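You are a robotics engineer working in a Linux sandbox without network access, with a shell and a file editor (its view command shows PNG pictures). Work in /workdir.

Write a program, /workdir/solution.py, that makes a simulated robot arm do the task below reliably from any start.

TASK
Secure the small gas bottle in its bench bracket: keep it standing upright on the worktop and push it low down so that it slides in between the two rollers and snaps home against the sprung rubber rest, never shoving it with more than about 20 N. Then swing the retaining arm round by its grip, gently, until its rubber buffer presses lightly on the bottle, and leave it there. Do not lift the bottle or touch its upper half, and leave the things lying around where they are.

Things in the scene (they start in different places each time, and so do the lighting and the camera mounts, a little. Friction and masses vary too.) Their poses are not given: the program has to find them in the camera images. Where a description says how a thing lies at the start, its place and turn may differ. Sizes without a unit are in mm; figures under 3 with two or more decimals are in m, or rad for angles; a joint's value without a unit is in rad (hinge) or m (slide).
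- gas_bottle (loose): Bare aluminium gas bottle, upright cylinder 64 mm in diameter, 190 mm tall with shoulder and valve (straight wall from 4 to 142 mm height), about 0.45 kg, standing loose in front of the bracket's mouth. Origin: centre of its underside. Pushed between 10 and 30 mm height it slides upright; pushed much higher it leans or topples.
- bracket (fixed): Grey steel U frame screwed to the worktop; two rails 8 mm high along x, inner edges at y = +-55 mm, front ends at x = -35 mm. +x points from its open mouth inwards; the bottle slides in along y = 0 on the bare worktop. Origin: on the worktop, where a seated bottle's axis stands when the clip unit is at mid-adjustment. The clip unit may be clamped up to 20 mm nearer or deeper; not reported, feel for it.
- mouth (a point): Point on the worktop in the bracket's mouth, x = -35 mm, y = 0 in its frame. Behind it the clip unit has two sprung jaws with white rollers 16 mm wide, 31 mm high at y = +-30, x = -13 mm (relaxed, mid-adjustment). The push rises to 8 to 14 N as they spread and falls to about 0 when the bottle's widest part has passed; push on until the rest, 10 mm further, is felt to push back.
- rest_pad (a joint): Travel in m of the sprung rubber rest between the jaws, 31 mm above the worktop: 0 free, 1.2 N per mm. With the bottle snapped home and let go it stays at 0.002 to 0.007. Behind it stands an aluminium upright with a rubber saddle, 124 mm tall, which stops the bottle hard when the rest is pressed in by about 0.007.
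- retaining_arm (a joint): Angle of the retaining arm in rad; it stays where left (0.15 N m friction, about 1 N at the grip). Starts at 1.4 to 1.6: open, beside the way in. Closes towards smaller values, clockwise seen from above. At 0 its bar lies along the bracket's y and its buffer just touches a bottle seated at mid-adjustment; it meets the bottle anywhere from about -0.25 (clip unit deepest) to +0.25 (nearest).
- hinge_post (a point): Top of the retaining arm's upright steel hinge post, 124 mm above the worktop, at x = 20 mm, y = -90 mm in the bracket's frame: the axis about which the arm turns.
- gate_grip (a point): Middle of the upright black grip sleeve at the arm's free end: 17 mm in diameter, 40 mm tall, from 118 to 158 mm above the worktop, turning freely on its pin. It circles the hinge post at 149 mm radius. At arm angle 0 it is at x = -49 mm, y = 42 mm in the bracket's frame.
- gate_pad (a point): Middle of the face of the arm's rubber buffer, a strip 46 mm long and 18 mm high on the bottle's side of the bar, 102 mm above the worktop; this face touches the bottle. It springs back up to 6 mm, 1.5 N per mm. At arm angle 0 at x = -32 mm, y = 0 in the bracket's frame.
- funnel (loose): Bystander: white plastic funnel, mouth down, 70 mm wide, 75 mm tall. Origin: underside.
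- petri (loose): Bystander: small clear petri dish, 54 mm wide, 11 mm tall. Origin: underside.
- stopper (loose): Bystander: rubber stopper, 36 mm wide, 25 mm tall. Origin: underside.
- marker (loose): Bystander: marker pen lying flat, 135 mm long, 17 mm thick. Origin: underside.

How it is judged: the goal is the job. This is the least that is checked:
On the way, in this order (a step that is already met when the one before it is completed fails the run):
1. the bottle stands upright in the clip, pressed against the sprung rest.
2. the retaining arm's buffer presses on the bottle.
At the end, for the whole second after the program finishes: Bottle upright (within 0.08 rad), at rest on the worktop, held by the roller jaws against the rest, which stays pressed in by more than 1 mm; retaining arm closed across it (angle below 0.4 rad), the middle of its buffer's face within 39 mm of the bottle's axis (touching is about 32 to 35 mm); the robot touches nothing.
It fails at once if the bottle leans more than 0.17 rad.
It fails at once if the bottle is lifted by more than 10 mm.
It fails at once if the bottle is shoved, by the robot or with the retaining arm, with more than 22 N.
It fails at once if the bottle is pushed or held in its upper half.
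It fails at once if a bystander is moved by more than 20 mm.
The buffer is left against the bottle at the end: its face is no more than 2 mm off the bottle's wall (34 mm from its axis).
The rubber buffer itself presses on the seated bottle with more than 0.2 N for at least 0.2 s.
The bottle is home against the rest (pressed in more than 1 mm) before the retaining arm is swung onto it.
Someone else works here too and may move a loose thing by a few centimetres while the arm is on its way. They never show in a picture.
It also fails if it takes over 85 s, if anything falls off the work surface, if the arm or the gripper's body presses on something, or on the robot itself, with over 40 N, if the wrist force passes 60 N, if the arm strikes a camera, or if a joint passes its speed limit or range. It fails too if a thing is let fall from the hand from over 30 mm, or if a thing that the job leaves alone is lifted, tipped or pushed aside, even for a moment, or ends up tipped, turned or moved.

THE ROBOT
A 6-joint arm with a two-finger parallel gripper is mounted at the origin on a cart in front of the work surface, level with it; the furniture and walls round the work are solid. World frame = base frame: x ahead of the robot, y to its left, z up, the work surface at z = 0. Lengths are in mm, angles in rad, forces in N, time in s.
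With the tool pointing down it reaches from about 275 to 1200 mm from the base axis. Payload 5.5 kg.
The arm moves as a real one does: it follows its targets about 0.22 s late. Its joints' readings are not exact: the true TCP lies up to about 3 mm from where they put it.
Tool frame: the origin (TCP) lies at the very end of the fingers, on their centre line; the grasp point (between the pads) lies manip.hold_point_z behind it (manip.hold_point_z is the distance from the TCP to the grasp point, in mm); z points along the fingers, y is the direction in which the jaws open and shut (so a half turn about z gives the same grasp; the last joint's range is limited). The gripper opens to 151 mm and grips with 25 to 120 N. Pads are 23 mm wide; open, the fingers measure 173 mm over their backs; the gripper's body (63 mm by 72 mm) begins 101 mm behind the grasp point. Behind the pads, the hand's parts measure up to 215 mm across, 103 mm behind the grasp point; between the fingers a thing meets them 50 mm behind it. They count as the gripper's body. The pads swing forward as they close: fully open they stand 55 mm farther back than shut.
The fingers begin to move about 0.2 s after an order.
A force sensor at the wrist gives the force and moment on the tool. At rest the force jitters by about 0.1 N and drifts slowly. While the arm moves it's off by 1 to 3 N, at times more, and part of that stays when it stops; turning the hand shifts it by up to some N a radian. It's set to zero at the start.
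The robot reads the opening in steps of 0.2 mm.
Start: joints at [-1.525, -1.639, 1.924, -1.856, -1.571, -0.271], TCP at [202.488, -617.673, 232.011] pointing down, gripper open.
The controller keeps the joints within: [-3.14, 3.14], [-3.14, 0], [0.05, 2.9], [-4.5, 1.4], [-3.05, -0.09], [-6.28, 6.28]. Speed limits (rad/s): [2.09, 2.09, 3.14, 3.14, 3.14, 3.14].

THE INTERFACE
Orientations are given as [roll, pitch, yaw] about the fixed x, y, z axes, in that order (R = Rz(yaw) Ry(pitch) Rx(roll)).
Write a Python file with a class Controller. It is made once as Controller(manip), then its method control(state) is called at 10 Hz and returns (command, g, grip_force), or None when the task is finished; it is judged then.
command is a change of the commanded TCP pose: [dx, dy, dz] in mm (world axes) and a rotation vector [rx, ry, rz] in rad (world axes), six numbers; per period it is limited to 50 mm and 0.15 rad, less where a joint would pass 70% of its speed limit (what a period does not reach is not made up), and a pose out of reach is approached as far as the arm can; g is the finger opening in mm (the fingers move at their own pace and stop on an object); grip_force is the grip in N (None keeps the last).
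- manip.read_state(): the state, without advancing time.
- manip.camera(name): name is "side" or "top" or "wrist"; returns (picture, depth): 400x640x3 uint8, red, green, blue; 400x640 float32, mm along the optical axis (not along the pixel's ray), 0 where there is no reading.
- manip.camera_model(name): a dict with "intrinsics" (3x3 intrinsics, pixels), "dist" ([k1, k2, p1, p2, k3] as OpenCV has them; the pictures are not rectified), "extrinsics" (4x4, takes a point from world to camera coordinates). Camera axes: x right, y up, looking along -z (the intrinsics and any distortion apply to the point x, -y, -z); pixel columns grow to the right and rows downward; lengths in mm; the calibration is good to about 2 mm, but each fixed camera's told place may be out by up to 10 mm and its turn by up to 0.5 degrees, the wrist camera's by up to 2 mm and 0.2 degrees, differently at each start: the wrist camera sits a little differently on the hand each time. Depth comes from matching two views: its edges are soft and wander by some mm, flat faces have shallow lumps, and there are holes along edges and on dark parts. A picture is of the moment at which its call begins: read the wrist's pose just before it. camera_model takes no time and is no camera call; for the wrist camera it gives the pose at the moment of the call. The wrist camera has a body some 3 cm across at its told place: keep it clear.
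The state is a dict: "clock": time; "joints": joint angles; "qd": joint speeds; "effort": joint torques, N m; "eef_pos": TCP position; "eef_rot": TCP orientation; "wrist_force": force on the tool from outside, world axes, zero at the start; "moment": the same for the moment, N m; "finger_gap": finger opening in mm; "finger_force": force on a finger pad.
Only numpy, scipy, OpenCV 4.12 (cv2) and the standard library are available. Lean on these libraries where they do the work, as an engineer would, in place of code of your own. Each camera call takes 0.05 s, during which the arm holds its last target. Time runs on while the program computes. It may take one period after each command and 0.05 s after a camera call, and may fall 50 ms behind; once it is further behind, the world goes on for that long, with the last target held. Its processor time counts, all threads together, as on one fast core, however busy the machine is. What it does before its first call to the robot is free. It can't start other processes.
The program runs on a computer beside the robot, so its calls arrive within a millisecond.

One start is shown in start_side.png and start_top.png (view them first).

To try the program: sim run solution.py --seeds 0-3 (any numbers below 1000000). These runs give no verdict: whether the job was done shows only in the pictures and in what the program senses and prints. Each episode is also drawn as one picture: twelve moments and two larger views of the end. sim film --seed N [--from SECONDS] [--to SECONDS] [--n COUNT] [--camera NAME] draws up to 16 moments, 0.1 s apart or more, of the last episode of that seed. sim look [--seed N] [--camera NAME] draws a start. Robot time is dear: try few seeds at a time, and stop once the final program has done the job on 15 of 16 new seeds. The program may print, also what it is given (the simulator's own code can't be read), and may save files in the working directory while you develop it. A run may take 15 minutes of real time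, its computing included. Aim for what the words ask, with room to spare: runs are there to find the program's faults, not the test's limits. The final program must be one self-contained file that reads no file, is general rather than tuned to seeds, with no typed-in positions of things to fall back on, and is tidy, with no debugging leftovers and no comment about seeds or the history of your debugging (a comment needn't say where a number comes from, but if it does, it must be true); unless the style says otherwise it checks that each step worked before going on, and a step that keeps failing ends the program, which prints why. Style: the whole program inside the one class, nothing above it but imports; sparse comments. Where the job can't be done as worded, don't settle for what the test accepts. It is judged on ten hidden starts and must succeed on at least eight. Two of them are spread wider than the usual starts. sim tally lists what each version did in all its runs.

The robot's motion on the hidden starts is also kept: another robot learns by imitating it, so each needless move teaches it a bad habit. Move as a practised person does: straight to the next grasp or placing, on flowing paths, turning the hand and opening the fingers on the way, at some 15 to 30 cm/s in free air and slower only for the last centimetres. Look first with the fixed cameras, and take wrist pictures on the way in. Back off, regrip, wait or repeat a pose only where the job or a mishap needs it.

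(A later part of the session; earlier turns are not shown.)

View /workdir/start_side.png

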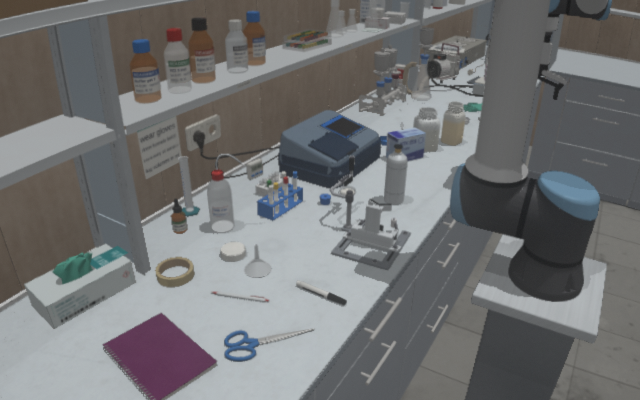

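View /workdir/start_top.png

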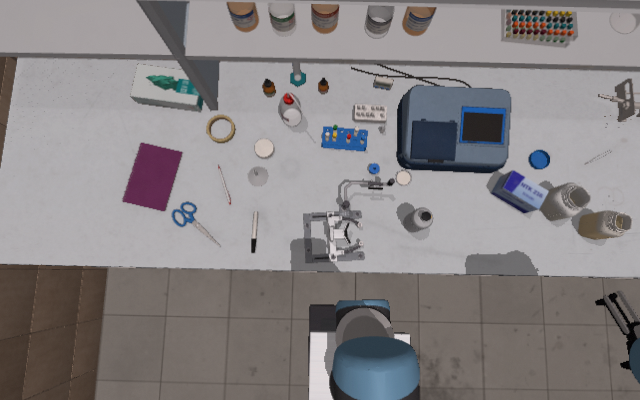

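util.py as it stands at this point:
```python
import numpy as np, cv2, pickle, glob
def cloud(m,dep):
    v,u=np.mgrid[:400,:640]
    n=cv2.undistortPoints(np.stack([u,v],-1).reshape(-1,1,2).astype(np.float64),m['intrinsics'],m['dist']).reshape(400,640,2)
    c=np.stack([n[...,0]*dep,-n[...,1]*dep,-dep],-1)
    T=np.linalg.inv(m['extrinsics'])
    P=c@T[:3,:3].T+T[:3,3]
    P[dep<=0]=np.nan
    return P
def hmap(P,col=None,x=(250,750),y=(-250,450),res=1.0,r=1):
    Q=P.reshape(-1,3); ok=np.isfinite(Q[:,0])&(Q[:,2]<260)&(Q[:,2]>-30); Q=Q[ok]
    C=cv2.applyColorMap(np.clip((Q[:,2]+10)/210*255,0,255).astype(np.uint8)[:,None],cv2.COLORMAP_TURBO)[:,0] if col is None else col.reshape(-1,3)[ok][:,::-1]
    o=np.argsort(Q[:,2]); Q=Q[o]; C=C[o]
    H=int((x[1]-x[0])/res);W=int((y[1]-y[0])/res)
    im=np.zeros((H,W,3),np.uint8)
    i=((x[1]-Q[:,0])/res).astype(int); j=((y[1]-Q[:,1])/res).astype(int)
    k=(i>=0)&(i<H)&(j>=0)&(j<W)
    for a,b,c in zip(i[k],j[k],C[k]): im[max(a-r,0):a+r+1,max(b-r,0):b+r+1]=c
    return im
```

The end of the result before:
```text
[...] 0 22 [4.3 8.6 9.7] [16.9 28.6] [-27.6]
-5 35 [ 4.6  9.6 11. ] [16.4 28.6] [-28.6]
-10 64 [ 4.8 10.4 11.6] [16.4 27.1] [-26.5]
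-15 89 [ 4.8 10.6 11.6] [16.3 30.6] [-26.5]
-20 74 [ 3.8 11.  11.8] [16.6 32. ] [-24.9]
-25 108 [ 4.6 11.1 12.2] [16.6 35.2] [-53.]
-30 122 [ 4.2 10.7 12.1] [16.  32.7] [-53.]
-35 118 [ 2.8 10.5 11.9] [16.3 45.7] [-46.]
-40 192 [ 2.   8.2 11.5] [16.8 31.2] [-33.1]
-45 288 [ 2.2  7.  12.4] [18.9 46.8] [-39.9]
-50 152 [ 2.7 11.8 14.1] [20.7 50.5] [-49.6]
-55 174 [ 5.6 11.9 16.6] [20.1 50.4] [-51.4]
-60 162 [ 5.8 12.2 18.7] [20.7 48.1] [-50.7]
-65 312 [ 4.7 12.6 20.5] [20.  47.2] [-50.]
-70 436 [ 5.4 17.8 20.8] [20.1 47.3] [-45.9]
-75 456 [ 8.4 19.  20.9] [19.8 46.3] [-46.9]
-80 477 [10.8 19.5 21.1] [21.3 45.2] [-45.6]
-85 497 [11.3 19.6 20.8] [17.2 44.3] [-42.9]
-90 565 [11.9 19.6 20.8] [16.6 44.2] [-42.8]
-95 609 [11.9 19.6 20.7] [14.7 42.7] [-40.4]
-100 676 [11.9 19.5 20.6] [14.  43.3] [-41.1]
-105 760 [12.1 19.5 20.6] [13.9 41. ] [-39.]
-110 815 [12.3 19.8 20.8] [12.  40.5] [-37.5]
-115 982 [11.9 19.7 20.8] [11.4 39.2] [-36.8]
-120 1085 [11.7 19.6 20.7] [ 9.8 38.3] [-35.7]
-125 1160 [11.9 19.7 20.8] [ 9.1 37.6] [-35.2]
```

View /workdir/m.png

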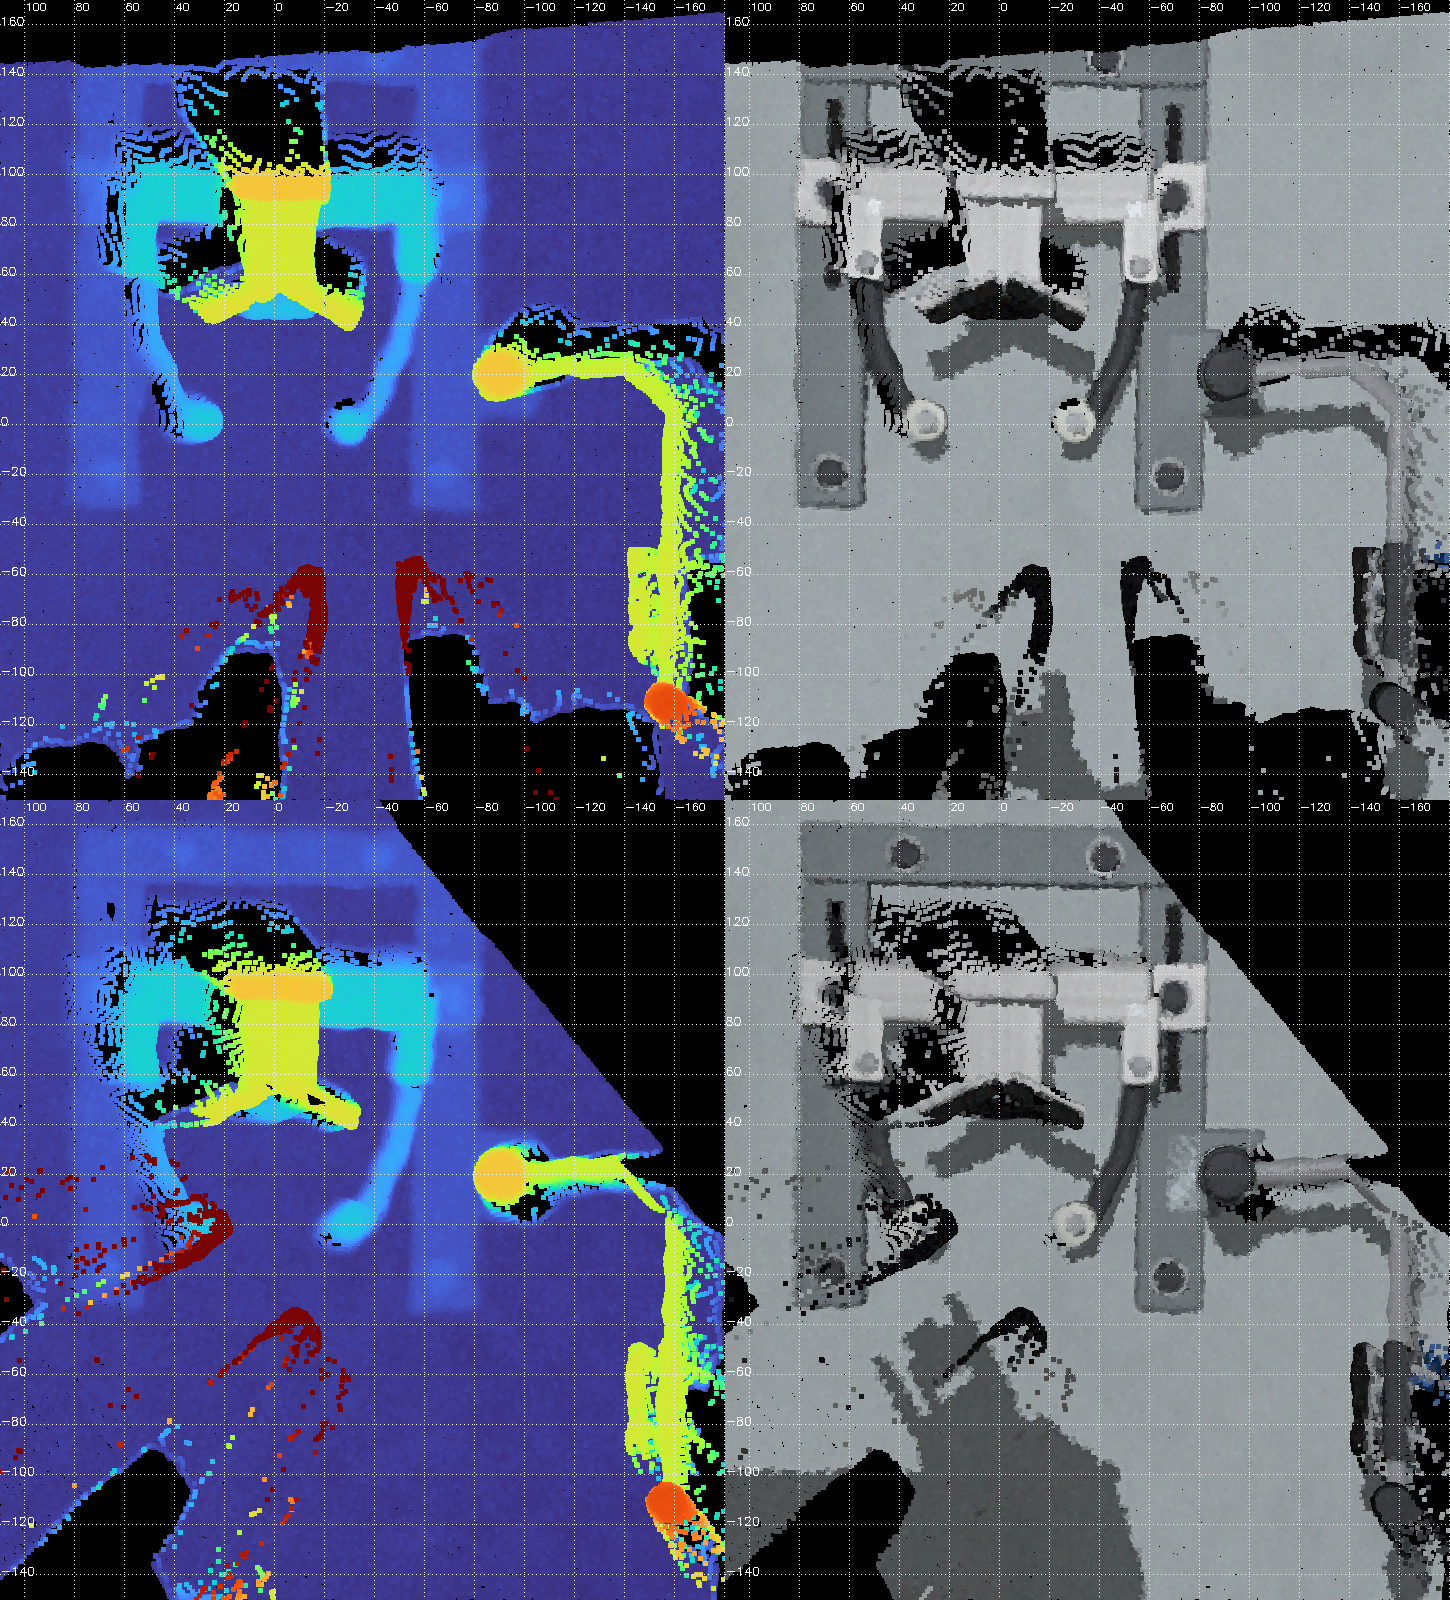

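```bash
cd /workdir; cat > solution.py <<'E'
import cv2
import numpy as np
from scipy.optimize import brentq, least_squares
from scipy.spatial.transform import Rotation


class Controller:
    """Pushes the gas bottle into its clip, then swings the retaining arm onto it.

    A pose is [x, y, z, heading, tilt]: the fingers point down, tilted forward towards the heading.
    """

    DT = 0.1
    ACCEL, BRAKE = 600.0, 400.0
    METRIC = np.array([1.0, 1.0, 1.0, 190.0, 190.0])  # mm of path per unit of each pose entry

    BOTTLE_R = 32.0
    HINGE = np.array([20.0, -90.0])  # bracket frame
    GRIP = np.array([-69.0, 132.0])  # from the hinge, at arm angle 0
    BUFFER_X = -52.0  # from the hinge, at arm angle 0
    GRIP_R = 8.5
    SADDLE_X = 29.0  # front of the saddle, from the seat

    PUSH_Z, PUSH_TILT, PUSH_GAP = 15.0, 0.85, 30.0
    REACH = 34.0  # TCP to the axis of a bottle cradled by the fingertips
    MAX_PUSH = 18.0
    SWING_Z, SWING_TILT, SWING_GAP, OPEN_GAP = 128.0, 0.3, 20.0, 44.0
    CLEAR_Z = 182.0

    def __init__(self, manip):
        cv2.setNumThreads(1)
        self.manip = manip
        self.rays = {}
        self.state = self.pose = None
        self.speed = 0.0
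        self.gap = self.PUSH_GAP
        self.yaw = self.hinge = self.seat = self.bottle = self.grip = None
        self.surveys = []
        self.cradle = np.array([self.REACH, 0.0])
        self.next_look = 0.0
        self.script = self.job()

    def control(self, state):
        self.state = state
        try:
            return next(self.script, None)
        except RuntimeError as error:
            print(f"Stopped: {error}")
            return None

    def job(self):
        self.pose = np.r_[self.state["eef_pos"], self.state["eef_rot"][2], 0.0]
        yield from self.find_scene()
        yield from self.seat_bottle()
        yield from self.close_arm()
        print("Bottle seated and retaining arm closed on it.")

    # ---- geometry

    @staticmethod
    def turn(angle):
        return np.array([[np.cos(angle), -np.sin(angle)], [np.sin(angle), np.cos(angle)]])

    @staticmethod
    def unit(angle):
        return np.array([np.cos(angle), np.sin(angle)])

    @staticmethod
    def attitude(pose):
        return Rotation.from_euler("xyz", [np.pi, -pose[4], pose[3]])

    def local(self, xy, origin):
        return (xy - origin) @ self.turn(self.yaw)

    def arm_angle(self, grip):
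        x, y = self.local(grip, self.hinge)
        return np.arctan2(self.GRIP[0] * y - self.GRIP[1] * x, self.GRIP @ [x, y])

    def buffer_gap(self, angle):
        depth = (self.bottle - self.hinge) @ self.unit(self.yaw + angle)
        return depth - self.BUFFER_X - self.BOTTLE_R

    # ---- perception

    def cloud(self, name):
        """World points of one picture, without the hand, with the worktop levelled to z = 0."""
        state = self.manip.read_state()
        model = self.manip.camera_model(name)
        picture, depth = self.manip.camera(name)
        if name not in self.rays:
            v, u = np.indices(depth.shape, np.float32)
            xy = cv2.undistortPoints(np.dstack([u, v]).reshape(-1, 1, 2), model["intrinsics"], model["dist"])
            self.rays[name] = np.c_[xy[:, 0] * [1, -1], -np.ones(len(xy))].astype(np.float32)
        seen = depth.ravel() > 0
        points = (self.rays[name] * depth.reshape(-1, 1))[seen]
        points = cv2.transform(points[None], np.linalg.inv(model["extrinsics"])[:3])[0]
        to_tool = Rotation.from_euler("xyz", state["eef_rot"]).inv()
        tool = cv2.transform(points[None], np.c_[to_tool.as_matrix(), -to_tool.apply(state["eef_pos"])])[0]
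        hand = (abs(tool[:, 0]) < 26) & (abs(tool[:, 1]) < 110) & (tool[:, 2] < 10)
        points = points[~hand]
        worktop = points[::20, 2][abs(points[::20, 2]) < 25]
        level = np.median(worktop) if len(worktop) > 200 else 0.0
        points[:, 2] -= level
        return points, picture, model, level

    @staticmethod
    def band(points, low, high):
        return points[(points[:, 2] > low) & (points[:, 2] < high), :2].astype(float)

    @staticmethod
    def vote(xy, near, search, inner, outer, cell):
        """Centre, within `search` of `near`, of the ring or disc that the points cover best."""
        n = int((search + outer) / cell) + 1
        edges = (np.arange(-n, n + 2) - 0.5) * cell
        count = np.histogram2d(*(xy - near).T, bins=[edges, edges])[0]
        radius = np.hypot(*np.mgrid[-n:n + 1, -n:n + 1]) * cell
        k = int(outer / cell) + 1
        kernel = ((radius >= inner) & (radius <= outer))[n - k:n + k + 1, n - k:n + k + 1]
        score = cv2.filter2D(np.log1p(count), -1, kernel.astype(float)) * (radius <= search)
        return near + (np.array(np.unravel_index(score.argmax(), score.shape)) - n) * cell

    def find_cap(self, points, near, search, height, radius):
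        """Centre of the flat round top of a post, or None."""
        xy = self.band(points, height - 5, height + 6)
        centre = self.vote(xy, near, search, 0, radius, 1.5)
        for _ in range(3):
            cap = xy[np.linalg.norm(xy - centre, axis=1) < radius + 3]
            if len(cap) < 30:
                return None
            centre = cap.mean(0)
        return centre

    def find_bottle(self, points, near, search):
        """Axis of the bottle from its straight wall, or None."""
        xy = self.band(points, 52, 140)
        xy = xy[np.linalg.norm(xy - near, axis=1) < search + self.BOTTLE_R + 5]
        centre = self.vote(xy, near, search, self.BOTTLE_R - 2.5, self.BOTTLE_R + 2.5, 2.0)
        wall = xy[abs(np.linalg.norm(xy - centre, axis=1) - self.BOTTLE_R) < 5]
        if len(wall) < 300:
            return None
        wall = wall[::1 + len(wall) // 1500]
        fit = least_squares(lambda c: np.linalg.norm(wall - c, axis=1) - self.BOTTLE_R, centre, loss="cauchy")
        sectors = np.histogram(np.arctan2(*(wall - fit.x).T), 24, (-np.pi, np.pi))[0]
        return fit.x if np.median(abs(fit.fun)) < 1.2 and (sectors > 5).sum() >= 6 else None

    @staticmethod
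    def plan_view(picture, model, corner, size, cell, z):
        """Darkness of the horizontal plane at z; columns run along x and rows along y."""
        grid = np.array([[cell, 0, corner[0]], [0, cell, corner[1]], [0, 0, z], [0, 0, 1]])
        to_camera = np.diag([1, -1, -1]) @ model["extrinsics"][:3] @ grid
        maps = cv2.initUndistortRectifyMap(model["intrinsics"], model["dist"], np.linalg.inv(to_camera),
                                           np.eye(3), size, cv2.CV_32FC1)
        grey = cv2.GaussianBlur(cv2.cvtColor(picture, cv2.COLOR_RGB2GRAY), (0, 0), cell / 8).astype(np.float32)
        plan = cv2.remap(grey, *maps, cv2.INTER_LINEAR, borderMode=cv2.BORDER_REPLICATE)
        return 1 - np.clip(plan / np.percentile(plan, 70), 0.65, 1)

    def match_bracket(self, maps, corner, cell, yaws):
        """Best (score, yaw, origin) of the U frame in a darkness map and, if given, a height map."""
        n, middle = int(132 / cell), np.array([62.0, 0.0])
        grid = np.dstack(np.meshgrid(*[np.arange(-n, n + 1) * cell] * 2))
        found = []
        for yaw in yaws:
            x, y = np.moveaxis(grid @ self.turn(yaw) + middle, -1, 0)

            def box(x0, x1, half, soft):
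                return np.clip(np.minimum(np.minimum(x - x0, x1 - x), half - abs(y)) / soft + 0.5, 0, 1)

            frame = box(-35, 160, 81, 4) - box(-60, 136, 55, 4)
            height = 45 * box(50, 90, 62, 20) + 70 * box(35, 88, 20, 20)
            score = np.mean([cv2.matchTemplate(image, shape.astype(np.float32), cv2.TM_CCOEFF_NORMED)
                             for image, shape in zip(maps, (frame, height))], axis=0)
            _, best, _, at = cv2.minMaxLoc(score)
            found.append((best, yaw, corner + (np.array(at) + n) * cell - self.turn(yaw) @ middle))
        return max(found, key=lambda match: match[0])

    def overview(self):
        """Rough places of bracket and bottle from the top camera."""
        points, picture, model, level = self.cloud("top")
        corner, size, cell = np.array([150.0, -700.0]), (110, 200), 7.0
        height = np.zeros(size[::-1], np.float32)
        index = np.rint((points[:, :2] - corner) / cell).astype(int)
        inside = (index >= 0).all(1) & (index < size).all(1)
        np.maximum.at(height, (index[inside, 1], index[inside, 0]), np.minimum(points[inside, 2], 200))
        dark = self.plan_view(picture, model, corner, size, cell, level + 8)
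        score, yaw, origin = self.match_bracket([dark, height], corner, cell, np.radians(np.arange(-180, 180, 10)))
        if score < 0.35:
            return False
        corner = origin + 62 * self.unit(yaw) - 160
        dark = self.plan_view(picture, model, corner, (161, 161), 2.0, level + 8)
        _, self.yaw, origin = self.match_bracket([dark], corner, 2.0, yaw + np.arange(-0.15, 0.151, 0.0125))
        self.seat, self.hinge = origin, origin + self.turn(self.yaw) @ self.HINGE
        tall = self.band(points, 135, 200)
        centre = self.vote(tall, origin - 170 * self.unit(self.yaw), 130, 0, self.BOTTLE_R, 4.0)
        shoulder = tall[np.linalg.norm(tall - centre, axis=1) < self.BOTTLE_R + 6]
        if len(shoulder) < 80:
            return False
        self.bottle = shoulder.mean(0)
        return True

    def in_view(self, xy, z, margin=15):
        model = self.manip.camera_model("wrist")
        u, v, w = model["intrinsics"] @ ((model["extrinsics"] @ np.r_[xy, z, 1])[:3] * [1, -1, -1])
        return w > 0 and margin < u / w < 640 - margin and margin < v / w < 400 - margin

    def survey(self, points):
        """Refines hinge and seat from a wrist picture of the hinge post and the saddle."""
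        hinge = self.find_cap(points, self.hinge, 35, 124, 11)
        if hinge is None:
            return
        x, y = (self.local(self.band(points, 103, 114), hinge) + self.HINGE).T
        wings = [x[(x > -5) & (x < 80) & (abs(y - side) < 9)] for side in (-25, 25)]
        if min(map(len, wings)) < 20:
            return
        depth = np.mean([np.percentile(wing, 10) for wing in wings]) - self.SADDLE_X
        if abs(depth) < 26:
            self.surveys.append([hinge, hinge + self.turn(self.yaw) @ ([depth, 0] - self.HINGE)])
            self.hinge, self.seat = np.mean(self.surveys, axis=0)
            if self.grip is None:
                self.see_grip(points, self.grip_at(1.5), 30)

    def see_grip(self, points, near, search):
        grip = self.find_cap(points, near, search, 158, self.GRIP_R)
        found = grip is not None and abs(np.linalg.norm(grip - self.hinge) - np.linalg.norm(self.GRIP)) < 7
        if found:
            self.grip = grip
        return found

    def look_due(self, interval):
        due = self.state["clock"] >= self.next_look
        if due:
            self.next_look = self.state["clock"] + interval
        return due

    # ---- motion

    def step(self, pose):
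        spin = (self.attitude(pose) * self.attitude(self.pose).inv()).as_rotvec()
        command = np.r_[pose[:3] - self.pose[:3], spin]
        self.pose = pose
        return command, self.gap, 25.0

    def pause(self, periods):
        self.speed = 0.0
        for _ in range(periods):
            yield self.step(self.pose)

    def rounded(self, corners, blend):
        """Dense path through the poses with its corners rounded, and the distance along it."""
        corners = np.array(corners)
        t = np.linspace(0, 1, 9)[:, None]
        path = [corners[:1]]
        for before, corner, after in zip(corners, corners[1:], corners[2:]):
            a, b = (corner + (end - corner) * min(0.5, blend / (np.linalg.norm((end - corner) * self.METRIC) + 1e-9))
                    for end in (before, after))
            path.append((1 - t) ** 2 * a + 2 * t * (1 - t) * corner + t ** 2 * b)
        path = np.vstack(path + [corners[-1:]])
        steps = np.diff(path, axis=0) * self.METRIC
        lengths = np.maximum(np.linalg.norm(steps[:, :3], axis=1), np.linalg.norm(steps[:, 3:], axis=1))
        return path, np.r_[0, np.cumsum(lengths)]

    def follow(self, route, speed, end_speed=0.0, watch=None, blend=60.0):
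        """Moves along route(), which may change on the way. Returns False if watch() cuts it short."""
        start, done, offset = self.pose, 0.0, np.zeros(5)
        while True:
            if watch and watch():
                return False
            path, along = self.rounded([start, *route()], blend)
            left = max(along[-1] - done, 0.0)
            ease = self.BRAKE * self.DT / 2
            braking = np.sqrt((end_speed + ease) ** 2 + 2 * self.BRAKE * left) - ease
            self.speed = min(self.speed + self.ACCEL * self.DT, max(speed, self.speed - 2 * ease), braking)
            ahead = min(done + max(self.speed, 10.0) * self.DT, along[-1])
            here, there = np.array([np.interp([done, ahead], along, column) for column in path.T]).T
            offset = 0.6 * (self.pose - here)
            done = ahead
            yield self.step(there + offset)
            if done >= along[-1] and np.linalg.norm(offset * self.METRIC) < 1.5:
                return True

    # ---- the bottle

    def find_scene(self):
        for _ in range(3):
            if self.overview():
                return
            yield from self.pause(3)
        raise RuntimeError("the top camera does not show the bracket with the bottle in front of it")

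    def push_pose(self, bottle, heading, back=0.0, z=PUSH_Z):
        return np.r_[bottle - self.turn(heading) @ (self.cradle + [back, 0]), z, heading, self.PUSH_TILT]

    def slide(self, start):
        """Poses that steer the bottle from start onto the clip's axis, just short of the rollers."""
        first = self.local(start, self.seat)
        last = np.array([max(-50.0, first[0] + 2), 0.0])
        knee = np.array([last[0] - 0.3 * (last[0] - first[0]), 0.0])
        poses = []
        for t in np.linspace(0, 1, 9):
            at = (1 - t) ** 2 * first + 2 * t * (1 - t) * knee + t ** 2 * last
            dx, dy = (1 - t) * (knee - first) + t * (last - knee)
            course = np.arctan2(dy, dx)
            heading = self.yaw + course - np.clip(0.4 * course, -0.2, 0.2)
            poses.append(self.push_pose(self.seat + self.turn(self.yaw) @ at, heading))
        return poses

    def approach_bottle(self, from_above):
        """Comes in low behind the bottle, keeping an eye on it in case it is moved."""
        seen = False

        def route():
            heading = self.slide(self.bottle)[0][3]
            stops = [(50, 205)] * from_above + [(38, self.PUSH_Z + 3), (8, self.PUSH_Z)]
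            return [self.push_pose(self.bottle, heading, back, z) for back, z in stops]

        def watch():
            nonlocal seen
            if not self.in_view(self.bottle, 100, 50) or not self.look_due(0.3):
                return False
            see_bracket = self.in_view(self.hinge, 124) and self.in_view(self.seat + 45 * self.unit(self.yaw), 110)
            points = self.cloud("wrist")[0]
            if see_bracket:
                self.survey(points)
            bottle = self.find_bottle(points, self.bottle, 75)
            seen = bottle is not None
            if not seen:
                return False
            shift, self.bottle = np.linalg.norm(bottle - self.bottle), bottle
            return shift > 8 and self.pose[2] < 110

        for _ in range(5):
            if (yield from self.follow(route, 260, 45, watch, 90)):
                if seen and self.surveys:
                    return
                from_above = True
            else:
                from_above = False
        raise RuntimeError("could not get behind the bottle with it and the bracket in sight")

    def push_force(self, rest):
        return (rest - self.state["wrist_force"][:2]) @ self.unit(self.pose[3])

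    def cradled(self):
        return self.state["eef_pos"][:2] + self.turn(self.state["eef_rot"][2]) @ self.cradle

    def slide_to_clip(self, rest):
        start = self.bottle

        def watch():
            if np.linalg.norm(self.cradled() - start) > 15 and self.look_due(0.5):
                bottle = self.find_bottle(self.cloud("wrist")[0], self.cradled(), 50)
                if bottle is not None:
                    self.bottle = bottle
                    held = (bottle - self.state["eef_pos"][:2]) @ self.turn(self.state["eef_rot"][2])
                    if np.linalg.norm(held - [self.REACH, 0]) > 9:
                        return True
                    self.cradle = 0.3 * self.cradle + 0.7 * held
            return self.push_force(rest) > 10

        self.next_look = 0.0
        if not (yield from self.follow(lambda: self.slide(start)[:1], 50, 50)):
            return False
        return (yield from self.follow(lambda: self.slide(start)[1:], 90, 35, watch))

    def snap_home(self, rest):
        """Pushes over the rollers' hump until the rest pushes back."""
        peak, valley = 0.0, None
        aim = self.local(self.pose[:2], self.seat)[0] + self.cradle[0]
        while True:
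            force = self.push_force(rest)
            depth = self.local(self.cradled(), self.seat)[0]
            peak = max(peak, force)
            if valley is not None:
                valley = min(valley, force)
            elif peak > 4 and force < 0.5 * peak and depth > -22:
                valley = force
            if valley is not None and depth > -7 and force > max(valley, 0) + 3:
                self.bottle = self.cradled()
                return True
            if force > self.MAX_PUSH or depth > 12:
                return False
            aim += self.DT * (30 if aim < -10 else 14)
            goal = self.push_pose(self.seat + aim * self.unit(self.yaw), self.yaw)
            yield self.step(goal)

    def halt(self):
        """Takes back the part of the commanded move that the arm has not made yet."""
        self.speed = 0.0
        yield self.step(np.r_[self.state["eef_pos"][:2], self.pose[2:]])

    def seat_bottle(self):
        for attempt in range(3):
            yield from self.approach_bottle(from_above=attempt == 0)
            rest = self.state["wrist_force"][:2]
            home = (yield from self.slide_to_clip(rest)) and (yield from self.snap_home(rest))
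            yield from self.halt()
            if home:
                return
            self.cradle = np.array([self.REACH, 0.0])
            away = self.pose + np.r_[-35 * self.unit(self.pose[3]), 10, 0, 0]
            yield from self.follow(lambda: [away], 120)
        raise RuntimeError("the bottle would not snap home within the allowed force")

    # ---- the retaining arm

    def grip_at(self, angle):
        return self.hinge + self.turn(self.yaw + angle) @ self.GRIP

    def swing_pose(self, angle, z=SWING_Z, facing=None):
        """Fingers on either side of the grip, facing the hinge, as at arm angle `facing`."""
        heading = self.yaw + (angle if facing is None else facing) + np.arctan2(-self.GRIP[1], -self.GRIP[0])
        lead = (143 - z) * np.tan(self.SWING_TILT) * self.unit(heading)
        return np.r_[self.grip_at(angle) + lead, z, heading, self.SWING_TILT]

    def reach_grip(self):
        back = self.pose + np.r_[-40 * self.unit(self.pose[3]), 30, 0, 0]
        rise = back + [0, 0, 105, 0, 0]
        rise[4] = 0.65
        seated = seen = False

        def angle():
            return 1.5 if self.grip is None else self.arm_angle(self.grip)

        def watch():
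            nonlocal seated, seen
            height = self.state["eef_pos"][2]
            if height > 50:
                self.gap = self.OPEN_GAP
            if height > 35 and not seated and self.in_view(self.bottle, 80) and self.look_due(0.25):
                bottle = self.find_bottle(self.cloud("wrist")[0], self.bottle, 40)
                if bottle is not None:
                    if np.linalg.norm(bottle - self.seat) > 9:
                        raise RuntimeError("the bottle did not stay in the clip")
                    self.bottle, seated = bottle, True
            elif height > 135 and not seen and self.in_view(self.grip_at(angle()), 158, 30) and self.look_due(0.2):
                seen = self.see_grip(self.cloud("wrist")[0], self.grip_at(angle()), 30)
            return False

        def route():
            return [back, rise, self.swing_pose(angle(), self.CLEAR_Z + 18), self.swing_pose(angle(), self.CLEAR_Z - 12)]

        yield from self.follow(route, 230, 110, watch, 45)
        if not seated or self.grip is None:
            raise RuntimeError("could not see the seated bottle and the retaining arm's grip")
        rest = self.state["wrist_force"][2]
        if not (yield from self.follow(lambda: [self.swing_pose(angle())], 120, 0,
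                                       lambda: self.state["wrist_force"][2] - rest > 8)):
            raise RuntimeError("the fingers landed on the retaining arm")

    def swing(self):
        """Swings the grip round, the last part slowly, until the buffer is felt to press."""
        radius = np.linalg.norm(self.GRIP)
        touch = brentq(self.buffer_gap, -0.6, 0.6) - (self.SWING_GAP / 2 - self.GRIP_R) / radius
        start = self.arm_angle(self.grip)
        slow = min(touch + 16 / radius, start)
        self.gap = self.SWING_GAP
        yield from self.pause(1)
        rest = self.state["wrist_force"][:2]
        arc = [self.swing_pose(a) for a in np.linspace(start, slow, 16)[1:]]
        if not (yield from self.follow(lambda: arc, 200, 15,
                                       lambda: np.linalg.norm(self.state["wrist_force"][:2] - rest) > 9)):
            return False
        angle, forces = slow, []
        while angle > touch - 13 / radius:
            angle -= 14 * self.DT / radius
            yield self.step(self.swing_pose(angle, facing=slow))
            forces.append(self.state["wrist_force"][:2] @ -self.unit(self.pose[3] + np.pi / 2))
            if len(forces) > 8 and np.mean(forces[-2:]) > np.median(forces[2:8]) + 1.8:
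                return True
        return False

    def close_arm(self):
        yield from self.reach_grip()
        pressed = yield from self.swing()
        yield from self.halt()
        yield from self.pause(3)
        self.gap = self.SWING_GAP + 12
        yield from self.pause(2)
        up = self.pose + np.r_[-25 * self.unit(self.pose[3]), 85, 0, 0]
        yield from self.follow(lambda: [up], 180)
        yield from self.pause(3)
        if not pressed:
            raise RuntimeError("the buffer was not felt to press on the bottle")
E
cat > off.py <<'E'
from util import *
import time, solution
class M:
    def __init__(s,st,shots): s.st=st;s.sh=shots
    def read_state(s): return s.st
    def camera_model(s,n): return s.sh[n][0]
    def camera(s,n): return s.sh[n][1:]
if __name__=='__main__':
  o=[]
  for f in sorted(glob.glob('data/g_*')):
    d=pickle.load(open(f,'rb'));c=solution.Controller(M(d['state'],d))
    mb=c.match_bracket;sc=[]
    c.match_bracket=lambda *a:(sc.append(mb(*a)),sc[-1])[1]
    t=time.process_time();ok=c.overview();t=time.process_time()-t
    print(ok,round(t,2),[round(s[0],2) for s in sc],round(c.yaw,3),c.seat.round(),c.bottle.round(),c.local(c.bottle,c.seat).round())
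    m,im,dep=d['top'];im=cv2.resize(im[...,::-1],None,fx=3,fy=3,interpolation=cv2.INTER_CUBIC)
    def pr(xy,z):
        p=(m['extrinsics']@np.r_[xy,z,1])[:3]*[1,-1,-1];return (cv2.projectPoints(p[None],np.zeros(3),np.zeros(3),m['intrinsics'],m['dist'])[0].ravel()*3+1).astype(int)
    cv2.polylines(im,[np.array([pr(c.seat+c.turn(c.yaw)@q,8) for q in [(-35,81),(160,81),(160,-81),(-35,-81)]])],True,(0,0,255))
    cv2.circle(im,pr(c.bottle,190),4,(0,255,0))
    o.append(im[420:840,720:1320])
    if len(o)==1:c0=c
  cv2.imwrite('m.png',np.vstack([np.hstack(o[i:i+3]) for i in (1,4,7,10)]))
  S,L=pickle.load(open(sorted(glob.glob('data/s_*'))[-1],'rb'))
  c=c0
  for n,st,m,im,dep in S[2:]:
    c.manip=M(st,{'wrist':(m,im,dep)});t=time.process_time();P=c.cloud('wrist')[0];c.surveys=[];c.grip=None;c.survey(P);b=c.find_bottle(P,c.bottle,75)
    print(round(time.process_time()-t,3),b,c.surveys and (c.hinge.round(1),c.seat.round(1),(c.local(c.seat,c.hinge)+c.HINGE).round(1)),c.grip, c.grip is not None and (np.linalg.norm(c.grip-c.hinge),c.arm_angle(c.grip)))
    if c.surveys:print('   rollers',[ (lambda r:None if r is None else c.local(r,c.seat).round(1))(c.find_cap(P,c.seat+c.turn(c.yaw)@[-13,y],10,43,8)) for y in (-30,30)])
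E
python3 off.py
```

View /workdir/m.png

```text
True 0.13 [0.59, 0.56] 1.371 [521.  99.] [452. -65.] [-174.   34.]
True 0.12 [0.69, 0.65] 1.409 [535. 180.] [477.   5.] [-182.   29.]
True 0.13 [0.62, 0.44] 1.621 [454. 181.] [455.   7.] [-174.    8.]
True 0.12 [0.62, 0.51] 1.67 [488. 133.] [470. -43.] [-174.   36.]
True 0.12 [0.64, 0.56] 1.633 [471. 168.] [502.  11.] [-159.  -21.]
True 0.11 [0.64, 0.64] 1.533 [524. 123.] [497. -48.] [-172.   20.]
True 0.12 [0.62, 0.56] 1.608 [546. 203.] [522.  27.] [-175.   31.]
True 0.12 [0.71, 0.63] 1.396 [513. 165.] [446. -29.] [-203.   33.]
True 0.11 [0.65, 0.61] 1.608 [479.  56.] [ 501. -136.] [-193.  -15.]
True 0.11 [0.69, 0.67] 1.646 [482. 200.] [509.  42.] [-160.  -15.]
True 0.11 [0.59, 0.5] 1.633 [469. 121.] [484. -79.] [-201.   -3.]
True 0.11 [0.61, 0.46] 1.533 [505.  58.] [ 527. -130.] [-187.  -29.]
True 0.11 [0.59, 0.53] 1.608 [477.  47.] [ 464. -128.] [-174.   20.]
0.032 None [] None False
0.017 [456.73847309 -74.41804199] [] None False
0.015 [455.00436834 -75.04842115] [] None False
0.015 [455.51585276 -75.41372202] [] None False
0.014 [454.67582858 -73.96044132] [] None False
0.018 [455.32974078 -73.42877385] (array([612.4,  97.1]), array([522.8, 107.9]), array([12.8, -0. ])) [652.74689845 -45.01445887] (np.float64(147.71245382345822), np.float64(1.5652296381608193))
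   rollers [array([-12.5, -31.1]), array([-11.6,  30. ])]
0.014 [455.74584282 -74.22924994] [] None False
0.014 [456.10612911 -74.36519312] [] None False
0.018 [455.64502804 -73.26401012] (array([612.5,  98.3]), array([522.7, 108. ]), array([11.8, -0. ])) [653.24971974 -45.18166949] (np.float64(149.1197150719791), np.float64(1.565158773234122))
   rollers [array([-11.3, -31. ]), array([-12.1,  30.7])]
0.017 None (array([611.7, 102.4]), array([521.9, 112. ]), array([11.6, -0. ])) [651.96185211 -38.48393465] (np.float64(146.5158252418482), np.float64(1.5667362470139825))
   rollers [array([-12.5, -30.6]), array([-11.4,  28.6])]
0.016 [454.60325363 -70.64546275] [] None False
0.017 [451.31208152 -69.34161412] (array([609.9, 103. ]), array([520.1, 113. ]), array([12.,  0.])) [650.99455231 -37.36453652] (np.float64(146.26218493752347), np.float64(1.5733986325290794))
   rollers [array([-10.6, -31.4]), array([-11.2,  28. ])]
```

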